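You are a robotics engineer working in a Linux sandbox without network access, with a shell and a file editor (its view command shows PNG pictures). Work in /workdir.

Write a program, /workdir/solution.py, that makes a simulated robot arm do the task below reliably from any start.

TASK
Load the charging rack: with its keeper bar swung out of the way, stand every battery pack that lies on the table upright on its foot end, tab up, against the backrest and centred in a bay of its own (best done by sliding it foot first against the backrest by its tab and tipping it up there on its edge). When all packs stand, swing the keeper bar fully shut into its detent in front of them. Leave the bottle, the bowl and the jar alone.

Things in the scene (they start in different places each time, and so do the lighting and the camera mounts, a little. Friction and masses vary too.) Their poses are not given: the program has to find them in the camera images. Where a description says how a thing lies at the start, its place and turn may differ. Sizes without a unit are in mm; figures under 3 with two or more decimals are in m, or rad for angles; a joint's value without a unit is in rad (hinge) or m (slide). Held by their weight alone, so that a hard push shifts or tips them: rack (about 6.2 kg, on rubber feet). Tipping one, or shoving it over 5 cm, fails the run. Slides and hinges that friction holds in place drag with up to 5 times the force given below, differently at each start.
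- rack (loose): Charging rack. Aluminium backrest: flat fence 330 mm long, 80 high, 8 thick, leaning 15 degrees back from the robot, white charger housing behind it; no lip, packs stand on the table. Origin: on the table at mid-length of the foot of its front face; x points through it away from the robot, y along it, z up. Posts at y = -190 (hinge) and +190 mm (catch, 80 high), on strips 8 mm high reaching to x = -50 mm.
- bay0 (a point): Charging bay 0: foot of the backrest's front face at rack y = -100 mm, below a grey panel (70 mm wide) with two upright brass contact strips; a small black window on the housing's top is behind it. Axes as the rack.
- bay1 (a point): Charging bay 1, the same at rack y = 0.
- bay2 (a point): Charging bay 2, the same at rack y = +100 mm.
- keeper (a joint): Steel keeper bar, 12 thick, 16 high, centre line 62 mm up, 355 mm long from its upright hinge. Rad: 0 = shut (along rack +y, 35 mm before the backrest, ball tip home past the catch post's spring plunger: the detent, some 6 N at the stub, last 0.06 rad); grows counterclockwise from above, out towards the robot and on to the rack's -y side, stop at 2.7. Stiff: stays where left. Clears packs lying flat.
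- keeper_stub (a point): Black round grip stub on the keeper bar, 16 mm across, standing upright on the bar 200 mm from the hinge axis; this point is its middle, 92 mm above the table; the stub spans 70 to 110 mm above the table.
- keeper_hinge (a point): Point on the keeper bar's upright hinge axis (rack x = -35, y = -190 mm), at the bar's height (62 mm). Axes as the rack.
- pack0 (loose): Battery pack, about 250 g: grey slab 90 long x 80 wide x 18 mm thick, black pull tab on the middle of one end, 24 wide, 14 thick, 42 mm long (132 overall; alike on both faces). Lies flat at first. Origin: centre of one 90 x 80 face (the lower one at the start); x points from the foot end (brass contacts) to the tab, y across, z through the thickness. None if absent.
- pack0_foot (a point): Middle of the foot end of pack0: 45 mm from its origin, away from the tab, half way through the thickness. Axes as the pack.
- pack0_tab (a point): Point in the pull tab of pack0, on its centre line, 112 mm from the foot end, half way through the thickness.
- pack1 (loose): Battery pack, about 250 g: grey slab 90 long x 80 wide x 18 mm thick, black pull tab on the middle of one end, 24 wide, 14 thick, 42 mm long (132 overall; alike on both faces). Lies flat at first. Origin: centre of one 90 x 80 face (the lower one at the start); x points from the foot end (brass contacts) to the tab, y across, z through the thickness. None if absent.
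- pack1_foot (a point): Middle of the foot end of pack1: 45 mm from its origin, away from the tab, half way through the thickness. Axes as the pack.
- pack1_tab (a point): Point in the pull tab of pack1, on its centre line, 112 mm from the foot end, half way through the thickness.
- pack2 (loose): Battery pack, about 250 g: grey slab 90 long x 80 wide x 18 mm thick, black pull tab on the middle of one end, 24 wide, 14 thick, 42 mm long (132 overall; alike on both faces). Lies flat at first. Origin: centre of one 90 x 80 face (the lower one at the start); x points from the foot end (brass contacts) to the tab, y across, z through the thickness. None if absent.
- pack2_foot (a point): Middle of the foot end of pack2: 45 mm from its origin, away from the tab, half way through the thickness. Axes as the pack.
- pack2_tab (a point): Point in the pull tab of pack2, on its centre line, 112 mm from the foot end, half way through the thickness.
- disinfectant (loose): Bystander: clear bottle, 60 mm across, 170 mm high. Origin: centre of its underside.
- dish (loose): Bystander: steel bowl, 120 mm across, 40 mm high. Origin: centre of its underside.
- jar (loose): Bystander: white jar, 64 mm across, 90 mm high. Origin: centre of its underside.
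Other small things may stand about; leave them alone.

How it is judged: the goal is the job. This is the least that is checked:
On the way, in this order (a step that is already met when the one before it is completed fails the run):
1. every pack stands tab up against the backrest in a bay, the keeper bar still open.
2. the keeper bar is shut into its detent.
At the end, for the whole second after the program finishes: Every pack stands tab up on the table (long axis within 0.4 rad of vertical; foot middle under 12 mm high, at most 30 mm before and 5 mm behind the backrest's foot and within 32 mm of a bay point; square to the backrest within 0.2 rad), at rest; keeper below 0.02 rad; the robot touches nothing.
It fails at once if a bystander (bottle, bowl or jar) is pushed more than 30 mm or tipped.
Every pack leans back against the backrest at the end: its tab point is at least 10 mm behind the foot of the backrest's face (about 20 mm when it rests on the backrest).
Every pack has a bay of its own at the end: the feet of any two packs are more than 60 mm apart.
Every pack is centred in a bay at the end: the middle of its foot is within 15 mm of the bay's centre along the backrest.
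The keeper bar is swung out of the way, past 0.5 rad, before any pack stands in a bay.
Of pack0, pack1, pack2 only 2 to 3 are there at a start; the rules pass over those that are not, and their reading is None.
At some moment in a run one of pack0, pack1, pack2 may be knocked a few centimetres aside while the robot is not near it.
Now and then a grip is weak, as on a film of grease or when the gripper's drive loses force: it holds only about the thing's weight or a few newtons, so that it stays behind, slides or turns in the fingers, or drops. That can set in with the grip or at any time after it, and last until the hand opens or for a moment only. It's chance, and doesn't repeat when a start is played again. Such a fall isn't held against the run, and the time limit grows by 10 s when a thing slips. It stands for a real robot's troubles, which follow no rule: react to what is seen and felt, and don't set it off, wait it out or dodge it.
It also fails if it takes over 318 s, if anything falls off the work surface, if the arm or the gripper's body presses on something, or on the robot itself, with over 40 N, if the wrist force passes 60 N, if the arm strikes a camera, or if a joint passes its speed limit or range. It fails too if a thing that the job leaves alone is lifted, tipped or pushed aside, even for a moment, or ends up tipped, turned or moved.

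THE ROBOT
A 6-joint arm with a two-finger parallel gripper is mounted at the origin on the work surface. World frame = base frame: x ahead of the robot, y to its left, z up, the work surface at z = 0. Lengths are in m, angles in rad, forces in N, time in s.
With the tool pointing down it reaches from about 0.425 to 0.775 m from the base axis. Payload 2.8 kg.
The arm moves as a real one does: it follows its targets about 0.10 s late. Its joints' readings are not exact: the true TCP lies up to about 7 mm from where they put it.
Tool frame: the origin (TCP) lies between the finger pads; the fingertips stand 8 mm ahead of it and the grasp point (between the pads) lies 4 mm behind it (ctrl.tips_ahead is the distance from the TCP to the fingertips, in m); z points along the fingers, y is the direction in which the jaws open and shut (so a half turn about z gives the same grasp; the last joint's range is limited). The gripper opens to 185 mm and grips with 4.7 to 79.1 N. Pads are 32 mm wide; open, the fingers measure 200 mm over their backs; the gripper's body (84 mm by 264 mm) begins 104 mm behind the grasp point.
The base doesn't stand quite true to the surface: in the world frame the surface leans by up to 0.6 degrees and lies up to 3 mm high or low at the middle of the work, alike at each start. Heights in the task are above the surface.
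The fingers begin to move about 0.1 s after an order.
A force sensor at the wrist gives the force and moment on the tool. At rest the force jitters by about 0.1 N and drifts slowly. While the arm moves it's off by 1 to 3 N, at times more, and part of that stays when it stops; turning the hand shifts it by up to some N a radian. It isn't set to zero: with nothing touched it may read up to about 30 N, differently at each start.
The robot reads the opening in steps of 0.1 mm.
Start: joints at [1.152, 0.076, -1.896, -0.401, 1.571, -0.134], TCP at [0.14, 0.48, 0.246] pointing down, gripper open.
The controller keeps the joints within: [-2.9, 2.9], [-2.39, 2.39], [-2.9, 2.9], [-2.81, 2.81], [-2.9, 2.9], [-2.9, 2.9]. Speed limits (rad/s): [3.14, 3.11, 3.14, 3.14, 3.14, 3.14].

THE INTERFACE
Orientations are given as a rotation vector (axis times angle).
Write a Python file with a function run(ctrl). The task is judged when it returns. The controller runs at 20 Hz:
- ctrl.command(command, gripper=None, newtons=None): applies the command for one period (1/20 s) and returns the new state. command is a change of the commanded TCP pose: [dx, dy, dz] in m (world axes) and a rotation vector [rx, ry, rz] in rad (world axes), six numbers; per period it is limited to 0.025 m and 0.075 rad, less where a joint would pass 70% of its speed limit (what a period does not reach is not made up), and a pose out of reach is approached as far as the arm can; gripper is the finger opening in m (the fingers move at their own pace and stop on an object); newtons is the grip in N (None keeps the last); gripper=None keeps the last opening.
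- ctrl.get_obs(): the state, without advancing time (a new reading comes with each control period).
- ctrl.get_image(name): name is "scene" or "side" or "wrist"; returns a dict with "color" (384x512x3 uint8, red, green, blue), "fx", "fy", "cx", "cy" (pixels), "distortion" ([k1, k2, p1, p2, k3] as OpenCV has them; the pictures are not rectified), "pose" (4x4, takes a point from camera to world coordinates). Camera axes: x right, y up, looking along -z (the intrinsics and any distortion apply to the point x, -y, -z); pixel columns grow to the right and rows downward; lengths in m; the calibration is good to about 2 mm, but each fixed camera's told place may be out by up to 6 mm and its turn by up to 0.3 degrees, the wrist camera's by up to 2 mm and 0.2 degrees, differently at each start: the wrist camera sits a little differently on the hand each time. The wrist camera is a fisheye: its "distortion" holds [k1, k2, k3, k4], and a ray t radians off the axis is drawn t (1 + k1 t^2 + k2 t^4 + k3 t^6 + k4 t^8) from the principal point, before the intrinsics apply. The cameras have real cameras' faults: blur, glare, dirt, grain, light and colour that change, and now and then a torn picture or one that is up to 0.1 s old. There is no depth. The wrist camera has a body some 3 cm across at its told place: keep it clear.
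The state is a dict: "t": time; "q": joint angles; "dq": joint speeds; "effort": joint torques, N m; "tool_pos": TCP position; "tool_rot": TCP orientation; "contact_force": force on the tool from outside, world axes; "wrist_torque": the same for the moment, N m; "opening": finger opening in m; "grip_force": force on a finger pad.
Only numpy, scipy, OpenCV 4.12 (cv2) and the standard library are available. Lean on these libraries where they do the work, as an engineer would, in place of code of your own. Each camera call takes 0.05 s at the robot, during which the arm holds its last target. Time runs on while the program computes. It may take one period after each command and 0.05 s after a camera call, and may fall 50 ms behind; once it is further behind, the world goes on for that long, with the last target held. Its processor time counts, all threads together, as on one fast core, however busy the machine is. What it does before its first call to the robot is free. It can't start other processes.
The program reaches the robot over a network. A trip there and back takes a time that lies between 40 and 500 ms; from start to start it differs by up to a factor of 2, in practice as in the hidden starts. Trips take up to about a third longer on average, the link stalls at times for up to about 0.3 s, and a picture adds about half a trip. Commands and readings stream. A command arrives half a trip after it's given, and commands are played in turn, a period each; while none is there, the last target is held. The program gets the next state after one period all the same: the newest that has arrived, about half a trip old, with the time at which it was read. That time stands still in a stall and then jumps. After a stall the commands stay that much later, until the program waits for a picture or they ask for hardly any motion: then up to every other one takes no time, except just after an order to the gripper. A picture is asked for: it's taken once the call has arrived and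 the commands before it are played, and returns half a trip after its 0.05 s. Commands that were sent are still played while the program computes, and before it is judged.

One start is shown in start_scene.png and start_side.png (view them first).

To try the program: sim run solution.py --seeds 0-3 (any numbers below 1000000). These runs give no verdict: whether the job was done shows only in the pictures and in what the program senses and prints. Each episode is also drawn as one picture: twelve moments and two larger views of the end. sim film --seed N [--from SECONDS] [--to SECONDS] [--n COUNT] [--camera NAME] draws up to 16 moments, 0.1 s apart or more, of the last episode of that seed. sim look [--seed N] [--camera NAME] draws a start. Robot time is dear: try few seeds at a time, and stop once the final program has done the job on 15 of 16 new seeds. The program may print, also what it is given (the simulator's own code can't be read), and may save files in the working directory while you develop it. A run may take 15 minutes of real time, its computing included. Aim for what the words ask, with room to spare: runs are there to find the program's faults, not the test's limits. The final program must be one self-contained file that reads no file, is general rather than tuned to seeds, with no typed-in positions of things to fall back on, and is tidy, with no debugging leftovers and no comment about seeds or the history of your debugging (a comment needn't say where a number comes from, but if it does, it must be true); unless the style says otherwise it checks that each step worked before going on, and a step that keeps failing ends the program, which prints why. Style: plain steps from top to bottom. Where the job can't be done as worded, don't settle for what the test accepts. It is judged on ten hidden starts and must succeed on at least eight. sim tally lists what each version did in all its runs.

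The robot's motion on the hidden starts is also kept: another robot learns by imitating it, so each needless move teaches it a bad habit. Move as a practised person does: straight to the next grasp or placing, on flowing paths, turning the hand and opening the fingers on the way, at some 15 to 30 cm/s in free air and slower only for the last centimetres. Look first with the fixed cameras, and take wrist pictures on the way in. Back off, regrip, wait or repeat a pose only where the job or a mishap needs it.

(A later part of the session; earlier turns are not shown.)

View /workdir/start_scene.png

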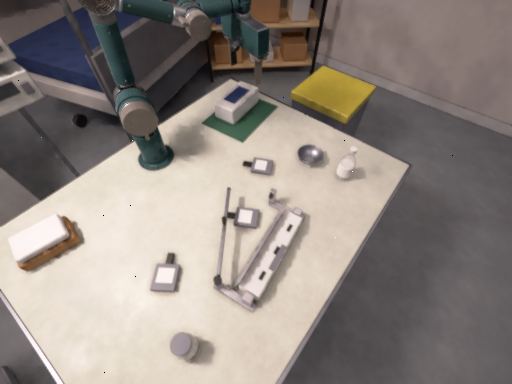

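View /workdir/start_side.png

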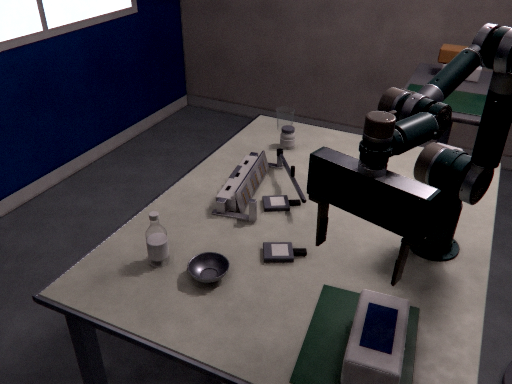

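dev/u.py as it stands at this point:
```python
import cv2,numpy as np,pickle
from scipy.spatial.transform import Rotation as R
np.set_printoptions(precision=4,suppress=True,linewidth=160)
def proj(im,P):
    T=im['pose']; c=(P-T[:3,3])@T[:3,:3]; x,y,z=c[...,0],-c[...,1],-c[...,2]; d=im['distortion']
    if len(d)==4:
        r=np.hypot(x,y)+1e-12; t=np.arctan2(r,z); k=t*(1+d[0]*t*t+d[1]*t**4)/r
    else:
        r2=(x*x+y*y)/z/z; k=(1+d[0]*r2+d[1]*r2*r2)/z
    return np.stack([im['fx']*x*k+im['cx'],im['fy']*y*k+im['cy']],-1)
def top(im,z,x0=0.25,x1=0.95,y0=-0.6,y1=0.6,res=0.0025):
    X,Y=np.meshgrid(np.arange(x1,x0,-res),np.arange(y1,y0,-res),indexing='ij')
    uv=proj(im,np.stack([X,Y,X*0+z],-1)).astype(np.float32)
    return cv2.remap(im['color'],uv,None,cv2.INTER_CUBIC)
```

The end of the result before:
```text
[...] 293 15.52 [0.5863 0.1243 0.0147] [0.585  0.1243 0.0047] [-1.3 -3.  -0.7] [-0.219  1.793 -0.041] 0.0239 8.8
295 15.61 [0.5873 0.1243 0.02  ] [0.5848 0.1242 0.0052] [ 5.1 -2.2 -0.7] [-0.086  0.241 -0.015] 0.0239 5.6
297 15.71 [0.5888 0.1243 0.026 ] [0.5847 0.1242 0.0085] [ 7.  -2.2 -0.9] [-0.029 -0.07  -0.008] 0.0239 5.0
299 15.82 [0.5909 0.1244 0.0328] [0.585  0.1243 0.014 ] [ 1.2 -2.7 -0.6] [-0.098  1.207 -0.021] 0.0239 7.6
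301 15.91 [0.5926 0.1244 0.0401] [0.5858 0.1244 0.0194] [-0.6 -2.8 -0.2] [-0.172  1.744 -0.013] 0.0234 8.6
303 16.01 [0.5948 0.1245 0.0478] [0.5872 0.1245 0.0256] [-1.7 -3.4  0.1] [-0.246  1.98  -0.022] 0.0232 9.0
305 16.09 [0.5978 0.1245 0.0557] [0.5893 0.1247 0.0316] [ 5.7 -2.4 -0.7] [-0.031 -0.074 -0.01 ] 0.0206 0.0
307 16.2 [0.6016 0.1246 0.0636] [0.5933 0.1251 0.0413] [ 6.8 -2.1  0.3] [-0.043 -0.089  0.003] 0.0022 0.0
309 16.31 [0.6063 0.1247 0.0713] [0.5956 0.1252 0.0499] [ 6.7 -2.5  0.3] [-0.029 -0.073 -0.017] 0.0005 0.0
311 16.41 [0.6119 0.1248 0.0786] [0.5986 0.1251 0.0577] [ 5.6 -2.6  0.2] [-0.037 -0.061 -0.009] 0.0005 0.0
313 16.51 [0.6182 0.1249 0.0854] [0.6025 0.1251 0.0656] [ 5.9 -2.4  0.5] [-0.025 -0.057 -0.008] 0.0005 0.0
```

```bash
cd /workdir; python3 - <<'E'
s=open('dev/probe4.py').read()
i=s.index("    a=4.0366"); 
s=s[:i]+'''    a=4.0366-np.pi; c=np.array([.4565,.3392,0]); e=np.array([np.cos(a),np.sin(a),0]); G=c-.076*e; Z=np.array([0,0,1.])
    go(G+.1*Z,down(a),1.6,0.05,w=0); go(G+.0055*Z,down(a),.8); go(p,r,.3,0.0,20,6)
    b=.0195; O=np.array([.693,.026,0]); ex=np.array([np.cos(b),np.sin(b),0]); ey=np.cross(Z,ex); B=O+.1*ey
    go(B-.20*ex+.009*Z,down(b),1.3,w=0); go(B-.124*ex+.007*Z,down(b),.7); shot('wrist')
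    f0=o['contact_force']; t0=o['wrist_torque']
    def pr(x): print(x,o['tool_pos'],(o['contact_force']-f0).round(1),(o['wrist_torque']-t0).round(2),round(o['opening'],4),round(o['grip_force'],1))
    for F,n in ((5,14),(9,8)):
        for i in range(n): step(p+.0005*ex,r,0.0,F); pr(F)
    for i in range(5): step(p,r); pr(0)
    shot('wrist'); G0=o['tool_pos'].copy(); sg=((B-G0)@ex)*1000; print(sg)
    def g(f):
        ax=min(0,18*np.cos(f)*.268-18*np.sin(f)); A=np.array([ax,0]) if f<np.pi/2 else -18*np.array([np.sin(f),np.cos(f)])
        return (A+9*np.array([np.sin(f),np.cos(f)])+sg*np.array([-np.cos(f),np.sin(f)]))/1000
    for i in range(1,61):
        s=i/60; f=1.83*s*s*(3-2*s); d=g(f)-g(0); step(G0+d[0]*ex+d[1]*Z,r)
        if i%2==0: pr(round(f,2))
    go(p,r,.2); shot('wrist'); shot('side'); shot('scene'); go(p,r,.3,0.05); go(p+.06*Z-.05*ex,r,.6); shot('wrist'); shot('side'); shot('scene')
    go(p+.0*Z-.08*ex,r,.6); shot('wrist')
    pickle.dump((D,L),open('/workdir/data/p5.pkl','wb'))
'''
open('dev/probe5.py','w').write(s)
E
sim run dev/probe5.py --seeds 3; python3 -c "
import sys;sys.path.insert(0,'dev')
from u import *
D,L=pickle.load(open('data/p5.pkl','rb'))
I=[d[1]['color'] for d in D]
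cv2.imwrite('m.png',np.vstack([np.hstack(I[i:i+3]) for i in range(0,9,3)])[...,::-1])
"
```

View /workdir/m.png

```text
seed 3: ran (16.08 s)
  peaks (forces smoothed over 0.04 s; joint_speed as a share of its limit): {'wrist_N': 12.98, 'joint_speed': 0.26}
  printed:
    at [0.409  0.2799 0.1   ] [0.3945 0.2878 0.1075] [ 6.6266 -1.7884 -0.8034] 0.050047999999999995 0.0
    at [0.409  0.2799 0.0055] [0.4107 0.2808 0.007 ] [ 6.4975 -0.6338  0.4483] 0.050047999999999995 0.0
    at [0.409  0.2799 0.0055] [0.4094 0.2803 0.0063] [ 8.0485 -1.174   0.553 ] 0.023936 14.452929049730301
    at [0.4911 0.1221 0.009 ] [0.4822 0.1355 0.009 ] [ 6.2105 -1.3661 -0.8303] 0.023936 12.195077687501907
    at [0.5671 0.1236 0.007 ] [0.5681 0.1248 0.0091] [ 2.1298 -2.5159  8.4033] 0.023808 20.007880926132202
    5 [0.5681 0.1248 0.0091] [-0.   0.1  0.1] [-0.02  0.02 -0.01] 0.0238 20.0
    5 [0.5681 0.1248 0.0091] [0.  0.1 0. ] [-0.01  0.03  0.01] 0.0238 20.0
    5 [0.5681 0.1248 0.0091] [ 4.1  0.6 -4.5] [ 0.14 -0.95  0.05] 0.0239 5.0
    5 [0.5682 0.1248 0.009 ] [ 1.4  0.3 -2.4] [ 0.06 -0.25  0.03] 0.0239 5.0
    5 [0.5683 0.1248 0.009 ] [ 0.1  0.1 -2.3] [-0.05 -0.    0.01] 0.0239 5.0
    5 [0.5686 0.1248 0.0088] [-0.2  0.3 -2.3] [0.03 0.13 0.02] 0.0239 5.0
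    5 [0.5688 0.1249 0.0087] [-0.2 -0.  -2.5] [-0.06  0.15  0.03] 0.0239 5.0
    5 [0.5693 0.1249 0.0086] [-0.4  0.1 -2.1] [-0.02  0.13 -0.  ] 0.0239 5.0
    5 [0.5697 0.1249 0.0086] [-0.4 -0.1 -2.5] [-0.06  0.07 -0.  ] 0.0239 5.0
    5 [0.5703 0.1249 0.0086] [ 0.   0.6 -2.8] [0.1  0.05 0.02] 0.0239 5.0
    5 [0.5708 0.1249 0.0086] [ 0.1  0.6 -2.8] [0.11 0.04 0.02] 0.0239 5.0
    5 [0.5714 0.1249 0.0086] [-0.   0.7 -3.1] [0.07 0.07 0.02] 0.0239 5.0
    5 [0.5719 0.1249 0.0086] [ 0.1  0.3 -2.9] [0.07 0.03 0.01] 0.0239 5.0
    5 [0.5724 0.1249 0.0086] [-0.1  0.3 -2.8] [0.05 0.05 0.04] 0.0239 5.0
    9 [0.5729 0.1249 0.0086] [-0.2  0.5 -2.9] [0.05 0.04 0.02] 0.0239 5.0
    9 [0.5734 0.1249 0.0086] [-0.   0.6 -2.7] [0.05 0.04 0.02] 0.0239 5.0
    9 [0.5739 0.1248 0.0086] [ 0.1  0.8 -2.7] [0.04 0.03 0.02] 0.0239 9.0
    9 [0.5743 0.1249 0.0086] [ 0.   0.5 -2.7] [0.04 0.04 0.01] 0.0239 9.0
    9 [0.5748 0.1249 0.0086] [ 0.   0.4 -2.9] [0.02 0.04 0.03] 0.0239 9.0
    9 [0.5753 0.1249 0.0086] [ 0.2  0.5 -2.9] [0.04 0.03 0.04] 0.0239 9.0
    9 [0.5757 0.1249 0.0085] [-4.8 -0.3  0.9] [-0.06  1.14  0.  ] 0.0239 9.0
    9 [0.5759 0.1249 0.0084] [-5.2 -0.4  0.6] [-0.11  1.21  0.01] 0.0239 9.0
    0 [0.5763 0.1249 0.0083] [-5.4 -0.3  0.3] [-0.12  1.3   0.02] 0.0239 9.0
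    0 [0.5765 0.1249 0.0082] [-5.6 -0.3  0.1] [-0.12  1.33  0.03] 0.0239 9.0
    0 [0.5769 0.1249 0.008 ] [-5.7 -0.6 -0. ] [-0.13  1.39  0.02] 0.0239 9.0
    0 [0.5772 0.1249 0.0079] [-5.8 -0.7 -0.2] [-0.13  1.41  0.01] 0.0239 9.0
    0 [0.5773 0.1249 0.0079] [-5.8 -0.7 -0.2] [-0.13  1.4   0.01] 0.0239 9.0
    113.70872182028701
    0.01 [0.5774 0.1249 0.0079] [-5.8 -0.7 -0. ] [-0.13  1.41  0.  ] 0.0239 9.0
    0.02 [0.5774 0.1249 0.0079] [-4.5 -0.6  0.2] [-0.1   1.11  0.01] 0.0239 9.0
    0.05 [0.5773 0.1249 0.0079] [ 2.2  0.3 -1.9] [ 0.14 -0.57  0.02] 0.0239 9.0
    0.09 [0.5768 0.1248 0.0082] [ 5.4 -0.  -9.5] [ 0.08 -1.31  0.04] 0.0239 9.0
    0.14 [0.5764 0.1246 0.0109] [  4.7   0.1 -11. ] [ 0.08 -0.96  0.02] 0.0239 9.0
    0.19 [0.5774 0.1247 0.0157] [  3.8   0.2 -10.1] [ 0.01 -0.82  0.01] 0.0239 9.0
    0.25 [0.579  0.1249 0.0218] [ 3.9 -0.  -9.8] [-0.04 -0.87 -0.02] 0.0239 9.0
    0.32 [0.5808 0.1251 0.0284] [  4.4  -0.2 -10.3] [-0.04 -0.95 -0.02] 0.0239 9.0
    0.4 [0.5831 0.1253 0.0359] [  4.5   0.3 -10.5] [ 0.01 -0.98 -0.  ] 0.0239 9.0
    0.47 [0.585  0.1255 0.0433] [  4.9  -0.  -10.6] [ 0.05 -0.98  0.01] 0.0239 9.0
    0.56 [0.5868 0.1257 0.0503] [  4.5  -0.2 -10.5] [ 0.03 -0.99  0.03] 0.0239 9.0
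    0.64 [0.5893 0.1259 0.0575] [  5.3   0.2 -10.5] [ 0.04 -1.02  0.04] 0.0239 9.0
    0.73 [0.5935 0.1263 0.0668] [  4.4   0.3 -10.4] [ 0.03 -1.01  0.01] 0.0239 9.0
    0.82 [0.5972 0.1267 0.0732] [  4.5   0.2 -10.8] [ 0.02 -1.02  0.01] 0.0239 9.0
    0.92 [0.6033 0.1271 0.0819] [  4.2   0.6 -10.3] [ 0.06 -1.01  0.04] 0.0239 9.0
    1.01 [0.6095 0.1273 0.0888] [  5.    0.1 -10.4] [ 0.06 -1.02  0.01] 0.0239 9.0
    1.1 [0.6166 0.1274 0.0957] [  4.9   0.8 -11.1] [ 0.05 -1.01  0.02] 0.0239 9.0
    1.19 [0.6241 0.1276 0.103 ] [  4.7  -0.1 -10.1] [ 0.06 -0.99  0.01] 0.0239 9.0
    1.27 [0.6318 0.1278 0.1083] [  4.3   0.4 -10.1] [ 0.05 -0.97  0.03] 0.0239 9.0
    1.36 [0.6407 0.128  0.1122] [  3.9  -0.2 -10.8] [ 0.06 -0.96  0.01] 0.0239 9.0
    1.43 [0.6477 0.1281 0.1145] [  4.2   0.1 -10.8] [ 0.05 -0.95  0.02] 0.0239 9.0
    1.51 [0.6577 0.1283 0.1168] [  4.    0.2 -10.5] [ 0.06 -0.93  0.01] 0.0239 9.0
    1.58 [0.6654 0.1285 0.1178] [  4.4   0.1 -10.5] [ 0.04 -1.02  0.01] 0.0239 9.0
    1.64 [0.6748 0.1287 0.1182] [  4.2  -0.1 -10.5] [ 0.05 -0.88  0.01] 0.0239 9.0
    1.69 [0.6823 0.1289 0.118 ] [  3.8   0.2 -10.7] [ 0.06 -0.87  0.  ] 0.0239 9.0
    1.74 [0.6887 0.129  0.118 ] [  4.4   0.1 -10.3] [ 0.05 -0.87  0.02] 0.0239 9.0
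    1.78 [0.6958 0.1291 0.1181] [  3.7   0.8 -10.9] [ 0.07 -0.84  0.01] 0.0239 9.0
    1.81 [0.7015 0.1291 0.1172] [ 3.7  1.2 -4.9] [ 0.32 -0.8   0.01] 0.0239 9.0
    1.82 [0.7061 0.1291 0.117 ] [ 4.1  1.8 -2.5] [ 0.49 -0.84  0.  ] 0.0239 9.0
    1.83 [0.7104 0.1291 0.1166] [ 4.1  2.2 -0.9] [ 0.58 -0.9   0.01] 0.0239 9.0
    at [0.7115 0.1275 0.1111] [0.7138 0.1291 0.1162] [ 6.5186 -0.0439  8.017 ] 0.023936 9.002665579319
    at [0.7115 0.1275 0.1111] [0.7129 0.1279 0.1134] [ 6.5599 -2.1812  0.1941] 0.04992 0.0
    at [0.6615 0.1265 0.1711] [0.6622 0.1246 0.1716] [ 6.6703 -2.1632 -0.6109] 0.050047999999999995 0.0
    at [0.5815 0.125  0.1711] [0.5806 0.1254 0.1713] [ 6.5054 -1.9334  0.1942] 0.050047999999999995 0.0
seed 3 drawn, picture: /workdir/pics/film_35_3.png
1 run
```

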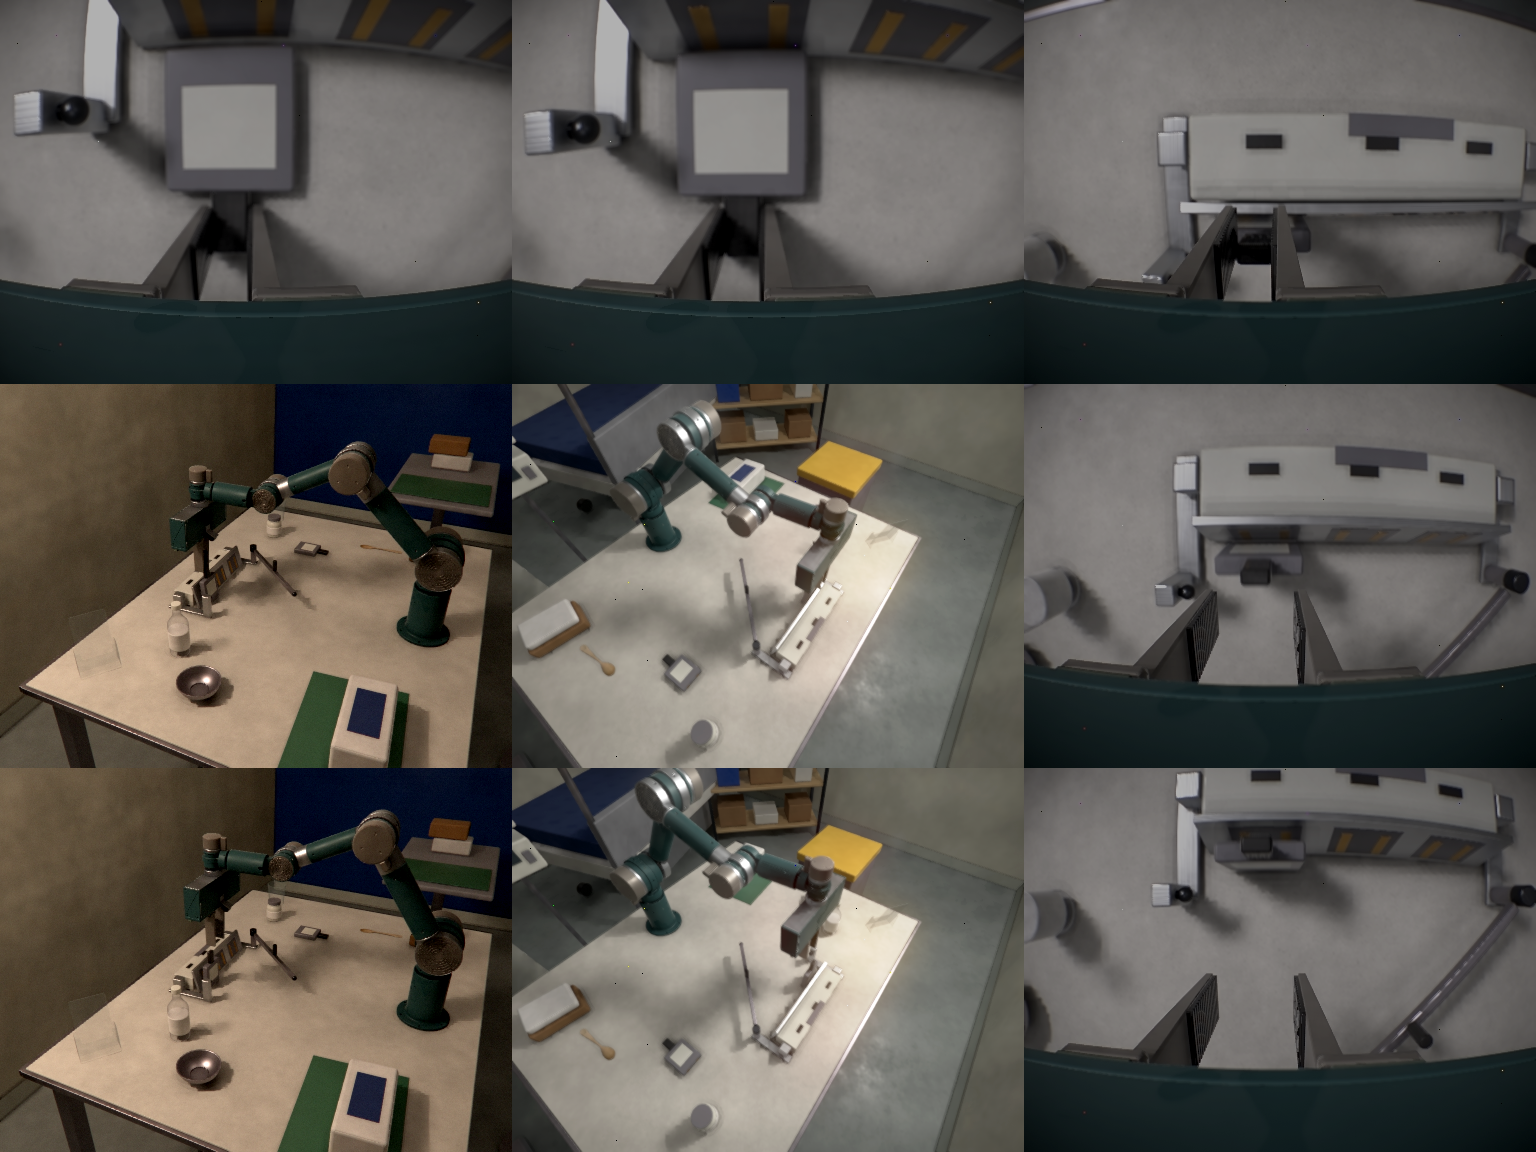

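```bash
cd /workdir; python3 -c "
import sys;sys.path.insert(0,'dev')
from u import *
D,L=pickle.load(open('data/p5.pkl','rb'))
for i,(p,r,o) in enumerate(L):
  if (48<i<116) or (i>135 and i%4==0): print(i,round(o['t'],2),p,o['tool_pos'],o['contact_force'].round(1),o['wrist_torque'].round(2),round(o['opening'],4),round(o['grip_force'],1))
"; sim film --seed 3 --from 7.5 --to 11.5 --n 12 --camera side
```

```text
49 2.46 [0.409  0.2799 0.0055] [0.4115 0.2812 0.0125] [ 6.5 -0.7 -0.3] [-0.01 -0.06 -0.04] 0.05 0.0
50 2.51 [0.409  0.2799 0.0055] [0.4112 0.281  0.0089] [ 6.5 -0.8 -0.8] [ 0.   -0.08 -0.03] 0.05 0.0
51 2.55 [0.409  0.2799 0.0055] [0.4108 0.2809 0.0073] [ 6.4 -0.8 -0.5] [-0.01 -0.06 -0.04] 0.05 0.0
52 2.6 [0.409  0.2799 0.0055] [0.4107 0.2808 0.0068] [ 6.5 -0.6 -0.3] [-0.01 -0.06 -0.05] 0.05 0.0
53 2.64 [0.409  0.2799 0.0055] [0.4107 0.2808 0.007 ] [ 6.5 -0.6  0.4] [-0.01 -0.07 -0.04] 0.05 0.0
54 2.69 [0.409  0.2799 0.0055] [0.4105 0.2807 0.0069] [ 6.5 -0.7  0.1] [-0.01 -0.07 -0.03] 0.05 0.0
55 2.75 [0.409  0.2799 0.0055] [0.4102 0.2806 0.0068] [ 6.5 -0.7  0.2] [-0.03 -0.09 -0.04] 0.05 0.0
56 2.8 [0.409  0.2799 0.0055] [0.41   0.2805 0.0066] [ 6.6 -1.   0.3] [-0.01 -0.08 -0.05] 0.05 0.0
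57 2.85 [0.409  0.2799 0.0055] [0.4098 0.2804 0.0065] [ 6.8 -0.8  0.5] [ 0.   -0.08 -0.04] 0.05 0.0
58 2.9 [0.409  0.2799 0.0055] [0.4097 0.2803 0.0065] [ 6.7 -0.9  0.4] [-0.   -0.08 -0.04] 0.0486 0.0
59 2.95 [0.409  0.2799 0.0055] [0.4096 0.2803 0.0064] [ 6.6 -0.8  0.3] [-0.01 -0.08 -0.04] 0.0424 0.0
60 2.99 [0.409  0.2799 0.0055] [0.4095 0.2802 0.0064] [ 6.8 -0.8  0.4] [-0.   -0.07 -0.05] 0.0356 0.0
61 3.03 [0.409  0.2799 0.0055] [0.4094 0.2803 0.0063] [ 6.8 -0.8  0.2] [ 0.01 -0.08 -0.04] 0.0282 0.0
62 3.1 [0.409  0.2799 0.0055] [0.4094 0.2803 0.0063] [ 7.  -1.2  1. ] [-0.02 -0.09 -0.06] 0.0239 20.0
63 3.13 [0.409  0.2799 0.0055] [0.4094 0.2803 0.0063] [ 7.2 -1.   0.7] [-0.05 -0.16 -0.06] 0.0239 20.0
64 3.21 [0.409  0.2799 0.0055] [0.4094 0.2803 0.0063] [ 7.6 -0.9  0.4] [-0.01 -0.25 -0.07] 0.0239 20.0
65 3.26 [0.409  0.2799 0.0055] [0.4094 0.2803 0.0063] [ 8.  -1.2  0.6] [-0.07 -0.35 -0.15] 0.0239 14.5
66 3.31 [0.4093 0.2792 0.0055] [0.4094 0.2803 0.0063] [ 8.1 -1.   0.6] [-0.03 -0.35 -0.12] 0.0239 12.4
67 3.35 [0.4103 0.2772 0.0056] [0.4094 0.2803 0.0063] [ 8.3 -0.9  0.5] [-0.01 -0.41 -0.14] 0.0239 12.2
68 3.4 [0.412  0.2741 0.0056] [0.4094 0.2803 0.0063] [ 8.5 -0.9  0.3] [ 0.01 -0.45 -0.13] 0.0239 12.2
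69 3.46 [0.4142 0.2698 0.0057] [0.4094 0.2803 0.0063] [ 8.6 -0.9  1. ] [-0.02 -0.49 -0.15] 0.0239 12.2
70 3.5 [0.4169 0.2646 0.0058] [0.4094 0.2801 0.0063] [7.1 0.4 1. ] [ 0.3  -0.13 -0.05] 0.0239 12.2
71 3.54 [0.4201 0.2586 0.006 ] [0.4095 0.2795 0.0062] [4.4 2.5 1.3] [0.58 0.33 0.14] 0.0239 12.2
72 3.61 [0.4236 0.2517 0.0061] [0.4108 0.2761 0.0058] [4.7 2.  1.1] [0.52 0.26 0.1 ] 0.0239 12.2
73 3.65 [0.4275 0.2443 0.0063] [0.4124 0.2727 0.0056] [5.3 1.3 1.4] [0.5  0.25 0.1 ] 0.0239 12.2
74 3.69 [0.4317 0.2363 0.0065] [0.4145 0.2685 0.0056] [5.6 1.5 0.8] [0.43 0.17 0.1 ] 0.0239 12.2
75 3.76 [0.4361 0.2278 0.0067] [0.4185 0.2605 0.0056] [ 6.   0.6 -0.7] [0.28 0.08 0.06] 0.0239 12.2
76 3.8 [0.4406 0.2191 0.0068] [0.4214 0.2548 0.0056] [ 6.3  1.2 -1.1] [0.25 0.08 0.08] 0.0239 12.2
77 3.84 [0.4453 0.2101 0.007 ] [0.4245 0.2488 0.0057] [ 5.9  0.3 -0.8] [0.24 0.08 0.08] 0.0239 12.2
78 3.9 [0.45   0.201  0.0073] [0.4292 0.2396 0.0059] [ 6.2  0.1 -0.8] [0.24 0.04 0.07] 0.0239 12.2
79 3.95 [0.4548 0.1919 0.0075] [0.4336 0.2313 0.0061] [ 6.2  0.4 -0.6] [0.23 0.06 0.08] 0.0239 12.2
80 4.01 [0.4594 0.1829 0.0077] [0.439  0.2213 0.0065] [ 6.5 -0.6 -0.5] [0.22 0.01 0.08] 0.0239 12.2
81 4.04 [0.464  0.1742 0.0078] [0.4421 0.2153 0.0066] [ 6.9 -0.9 -0.8] [0.22 0.02 0.08] 0.0239 12.2
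82 4.08 [0.4684 0.1657 0.008 ] [0.4458 0.2077 0.0068] [ 6.2 -0.1 -0.5] [ 0.21 -0.01  0.07] 0.0239 12.2
83 4.16 [0.4725 0.1577 0.0082] [0.452  0.1939 0.0069] [6.8 0.6 1.3] [0.42 0.1  0.11] 0.0239 12.2
84 4.21 [0.4764 0.1502 0.0084] [0.4559 0.1849 0.0068] [7.  0.2 1.1] [0.37 0.11 0.1 ] 0.0239 12.2
85 4.26 [0.48   0.1434 0.0085] [0.4602 0.176  0.0069] [ 6.8 -1.3 -1.1] [ 0.11 -0.    0.07] 0.0239 12.2
86 4.31 [0.4831 0.1373 0.0087] [0.4646 0.1676 0.0071] [ 6.7 -1.6 -0.9] [0.12 0.01 0.07] 0.0239 12.2
87 4.36 [0.4859 0.1321 0.0088] [0.4689 0.1596 0.0075] [ 6.7 -2.3 -0.9] [ 0.12 -0.03  0.09] 0.0239 12.2
88 4.4 [0.4881 0.1279 0.0089] [0.4723 0.1533 0.0078] [ 6.9 -1.4 -0.5] [ 0.13 -0.03  0.08] 0.0239 12.2
89 4.45 [0.4897 0.1247 0.0089] [0.4762 0.1463 0.0082] [ 6.  -1.5 -0.3] [ 0.12 -0.03  0.09] 0.0239 12.2
90 4.49 [0.4907 0.1228 0.009 ] [0.4791 0.141  0.0086] [ 6.4 -1.3 -0.7] [ 0.09 -0.04  0.08] 0.0239 12.2
91 4.54 [0.4911 0.1221 0.009 ] [0.4822 0.1355 0.009 ] [ 6.2 -1.4 -0.8] [ 0.08 -0.04  0.08] 0.0239 12.2
92 4.61 [0.4922 0.1221 0.009 ] [0.4856 0.1295 0.0095] [ 6.7 -1.6 -0.6] [ 0.1  -0.03  0.08] 0.0239 12.2
93 4.66 [0.4953 0.1222 0.0089] [0.4875 0.1262 0.0098] [ 6.6 -2.  -0.7] [ 0.07 -0.02  0.07] 0.0239 12.2
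94 4.69 [0.5001 0.1223 0.0088] [0.4887 0.1246 0.01  ] [ 6.7 -2.3 -0.5] [ 0.06 -0.02  0.07] 0.0239 12.2
95 4.74 [0.5062 0.1224 0.0086] [0.49   0.1232 0.0104] [ 6.1 -1.9 -0.9] [0.06 0.06 0.08] 0.0239 12.2
96 4.8 [0.5132 0.1225 0.0084] [0.4915 0.1228 0.0104] [ 4.6 -1.4  0.4] [0.13 0.26 0.04] 0.0239 12.2
97 4.85 [0.521  0.1227 0.0082] [0.4939 0.1229 0.0102] [ 4.1 -1.4  0.1] [0.07 0.31 0.05] 0.0239 12.2
98 4.9 [0.5291 0.1228 0.008 ] [0.498  0.1231 0.0099] [-0.2 -2.   7.6] [-0.08  1.34 -0.  ] 0.0238 20.0
99 4.94 [0.5372 0.123  0.0078] [0.5028 0.1234 0.0099] [ 0.6 -2.3  5.4] [-0.06  1.08 -0.  ] 0.0238 20.0
100 5.0 [0.5449 0.1231 0.0076] [0.5107 0.1236 0.0098] [ 1.5 -2.6  5.5] [-0.06  1.09 -0.01] 0.0238 20.0
101 5.05 [0.552  0.1233 0.0074] [0.5184 0.1239 0.0097] [ 1.7 -2.6  5.8] [-0.06  1.09 -0.  ] 0.0238 20.0
102 5.1 [0.5581 0.1234 0.0072] [0.5265 0.124  0.0096] [ 1.4 -3.   6.2] [-0.05  1.09 -0.01] 0.0238 20.0
103 5.14 [0.5629 0.1235 0.0071] [0.5333 0.1242 0.0096] [ 1.8 -2.2  6.5] [-0.05  1.08 -0.01] 0.0238 20.0
104 5.2 [0.566  0.1235 0.007 ] [0.5427 0.1244 0.0094] [ 1.6 -2.5  6.3] [-0.06  1.07 -0.01] 0.0238 20.0
105 5.26 [0.5671 0.1236 0.007 ] [0.5512 0.1246 0.0093] [ 2.7 -2.9  6.4] [-0.07  1.04 -0.01] 0.0238 20.0
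106 5.3 [0.5671 0.1236 0.007 ] [0.5566 0.1247 0.0093] [ 2.8 -2.3  6. ] [-0.06  0.98 -0.01] 0.0238 20.0
107 5.36 [0.5671 0.1236 0.007 ] [0.5627 0.1248 0.0092] [ 3.3 -2.2  6. ] [-0.06  0.91 -0.02] 0.0238 20.0
108 5.41 [0.5671 0.1236 0.007 ] [0.5661 0.1248 0.0092] [ 3.5 -2.4  5.6] [-0.06  0.84 -0.02] 0.0238 20.0
109 5.43 [0.5671 0.1236 0.007 ] [0.5672 0.1248 0.0092] [ 3.3 -2.2  6. ] [-0.05  0.88 -0.02] 0.0238 20.0
110 5.5 [0.5671 0.1236 0.007 ] [0.5681 0.1248 0.0091] [ 1.1 -2.6  8.2] [-0.12  1.27 -0.  ] 0.0238 20.0
111 5.55 [0.5671 0.1236 0.007 ] [0.5681 0.1248 0.0091] [ 2.1 -2.5  8.4] [-0.09  0.93 -0.03] 0.0238 20.0
112 5.83 [0.5676 0.1236 0.007 ] [0.5681 0.1248 0.0091] [ 2.1 -2.4  8.5] [-0.1   0.95 -0.03] 0.0238 20.0
113 5.88 [0.5681 0.1236 0.007 ] [0.5681 0.1248 0.0091] [ 2.1 -2.4  8.5] [-0.1   0.97 -0.02] 0.0238 20.0
114 5.92 [0.5686 0.1236 0.007 ] [0.5681 0.1248 0.0091] [ 6.2 -1.9  3.9] [ 0.05 -0.01  0.02] 0.0239 5.0
115 5.97 [0.5691 0.1236 0.007 ] [0.5682 0.1248 0.009 ] [ 3.5 -2.2  6. ] [-0.03  0.68 -0.  ] 0.0239 5.0
136 7.02 [0.5781 0.1238 0.007 ] [0.5769 0.1249 0.008 ] [-3.6 -3.1  8.4] [-0.21  2.33 -0.01] 0.0239 9.0
140 7.43 [0.5774 0.1249 0.0086] [0.5774 0.1249 0.0079] [-3.7 -3.2  8.4] [-0.22  2.34 -0.03] 0.0239 9.0
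144 7.63 [0.578  0.1249 0.0137] [0.5773 0.1249 0.0079] [ 4.4 -2.2  6.5] [ 0.05  0.37 -0.01] 0.0239 9.0
148 7.83 [0.5796 0.1249 0.0232] [0.5764 0.1246 0.0109] [ 6.9 -2.5 -2.6] [-0.01 -0.03 -0.01] 0.0239 9.0
152 8.03 [0.5832 0.125  0.036 ] [0.579  0.1249 0.0218] [ 6.1 -2.5 -1.4] [-0.12  0.07 -0.05] 0.0239 9.0
156 8.23 [0.5871 0.1251 0.051 ] [0.5831 0.1253 0.0359] [ 6.6 -2.2 -2.1] [-0.08 -0.04 -0.03] 0.0239 9.0
160 8.43 [0.5939 0.1252 0.0667] [0.5868 0.1257 0.0503] [ 6.6 -2.7 -2.1] [-0.06 -0.06 -0.  ] 0.0239 9.0
164 8.63 [0.6041 0.1254 0.0817] [0.5935 0.1263 0.0668] [ 6.6 -2.2 -2. ] [-0.05 -0.08 -0.01] 0.0239 9.0
168 8.83 [0.6175 0.1257 0.0945] [0.6033 0.1271 0.0819] [ 6.3 -1.9 -1.9] [-0.03 -0.08  0.01] 0.0239 9.0
172 9.03 [0.6333 0.126  0.1042] [0.6166 0.1274 0.0957] [ 7.  -1.7 -2.7] [-0.03 -0.08 -0.01] 0.0239 9.0
176 9.22 [0.6504 0.1263 0.1102] [0.6318 0.1278 0.1083] [ 6.4 -2.1 -1.7] [-0.04 -0.03 -0.  ] 0.0239 9.0
180 9.41 [0.6673 0.1266 0.1128] [0.6477 0.1281 0.1145] [ 6.4 -2.4 -2.4] [-0.04 -0.02 -0.01] 0.0239 9.0
184 9.62 [0.6828 0.127  0.1127] [0.6654 0.1285 0.1178] [ 6.5 -2.4 -2.1] [-0.04 -0.09 -0.01] 0.0239 9.0
188 9.83 [0.6961 0.1272 0.1128] [0.6823 0.1289 0.118 ] [ 6.  -2.4 -2.2] [-0.03  0.07 -0.03] 0.0239 9.0
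192 10.03 [0.7057 0.1274 0.112 ] [0.6958 0.1291 0.1181] [ 5.9 -1.7 -2.5] [-0.02  0.09 -0.02] 0.0239 9.0
196 10.22 [0.7108 0.1275 0.1112] [0.7061 0.1291 0.117 ] [ 6.3 -0.7  5.9] [ 0.4   0.1  -0.02] 0.0239 9.0
200 10.43 [0.7115 0.1275 0.1111] [0.7128 0.1291 0.1163] [ 6.2 -0.   7.5] [ 0.49 -0.01 -0.03] 0.0239 9.0
204 10.63 [0.7115 0.1275 0.1111] [0.7138 0.1291 0.1162] [6.4 0.1 7.9] [ 0.49 -0.01 -0.02] 0.0239 9.0
208 10.82 [0.7115 0.1275 0.1111] [0.7138 0.1291 0.1162] [ 6.5 -0.   8. ] [ 0.48 -0.   -0.04] 0.0239 9.0
212 11.71 [0.7115 0.1275 0.1111] [0.7138 0.1291 0.1162] [ 7.  -0.9  3.4] [ 0.14 -0.16 -0.01] 0.0241 0.2
216 11.91 [0.7115 0.1275 0.1111] [0.7129 0.1281 0.1139] [ 6.8 -2.2 -0.2] [-0.02 -0.09 -0.01] 0.0483 0.0
220 12.1 [0.7115 0.1275 0.1111] [0.7129 0.1279 0.1134] [ 6.6 -2.2  0.2] [-0.03 -0.08 -0.01] 0.0499 0.0
224 12.3 [0.6985 0.1273 0.1267] [0.7123 0.1279 0.1127] [ 6.7 -2.1  0.9] [-0.04 -0.12 -0.01] 0.05 0.0
228 12.5 [0.6744 0.1268 0.1555] [0.6988 0.1267 0.1204] [ 7.5 -2.4 -0.8] [-0.03 -0.13 -0.01] 0.05 0.0
232 12.71 [0.6615 0.1265 0.1711] [0.6757 0.1247 0.153 ] [ 6.7 -1.6  0.6] [-0.04 -0.06 -0.02] 0.05 0.0
236 12.91 [0.6615 0.1265 0.1711] [0.6629 0.1239 0.1715] [ 6.4 -2.4  0.9] [-0.04 -0.02 -0.02] 0.05 0.0
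240 13.72 [0.6556 0.1264 0.1711] [0.6617 0.1269 0.1715] [ 6.7 -2.1  0. ] [-0.04 -0.09 -0.01] 0.05 0.0
244 13.93 [0.6215 0.1258 0.1711] [0.6537 0.1265 0.1693] [ 8.2 -2.   0. ] [-0.02 -0.22 -0.01] 0.05 0.0
248 14.13 [0.5874 0.1251 0.1711] [0.6183 0.1259 0.1696] [ 5.7 -1.9  0.3] [-0.02 -0.08 -0.  ] 0.05 0.0
252 14.33 [0.5815 0.125  0.1711] [0.5851 0.1254 0.1702] [ 5.7 -2.2  0.4] [-0.04  0.03 -0.  ] 0.05 0.0
256 14.53 [0.5815 0.125  0.1711] [0.5806 0.1254 0.1713] [ 6.5 -1.9  0.2] [-0.04 -0.09 -0.  ] 0.05 0.0
picture: /workdir/pics/part_0_3.png
```

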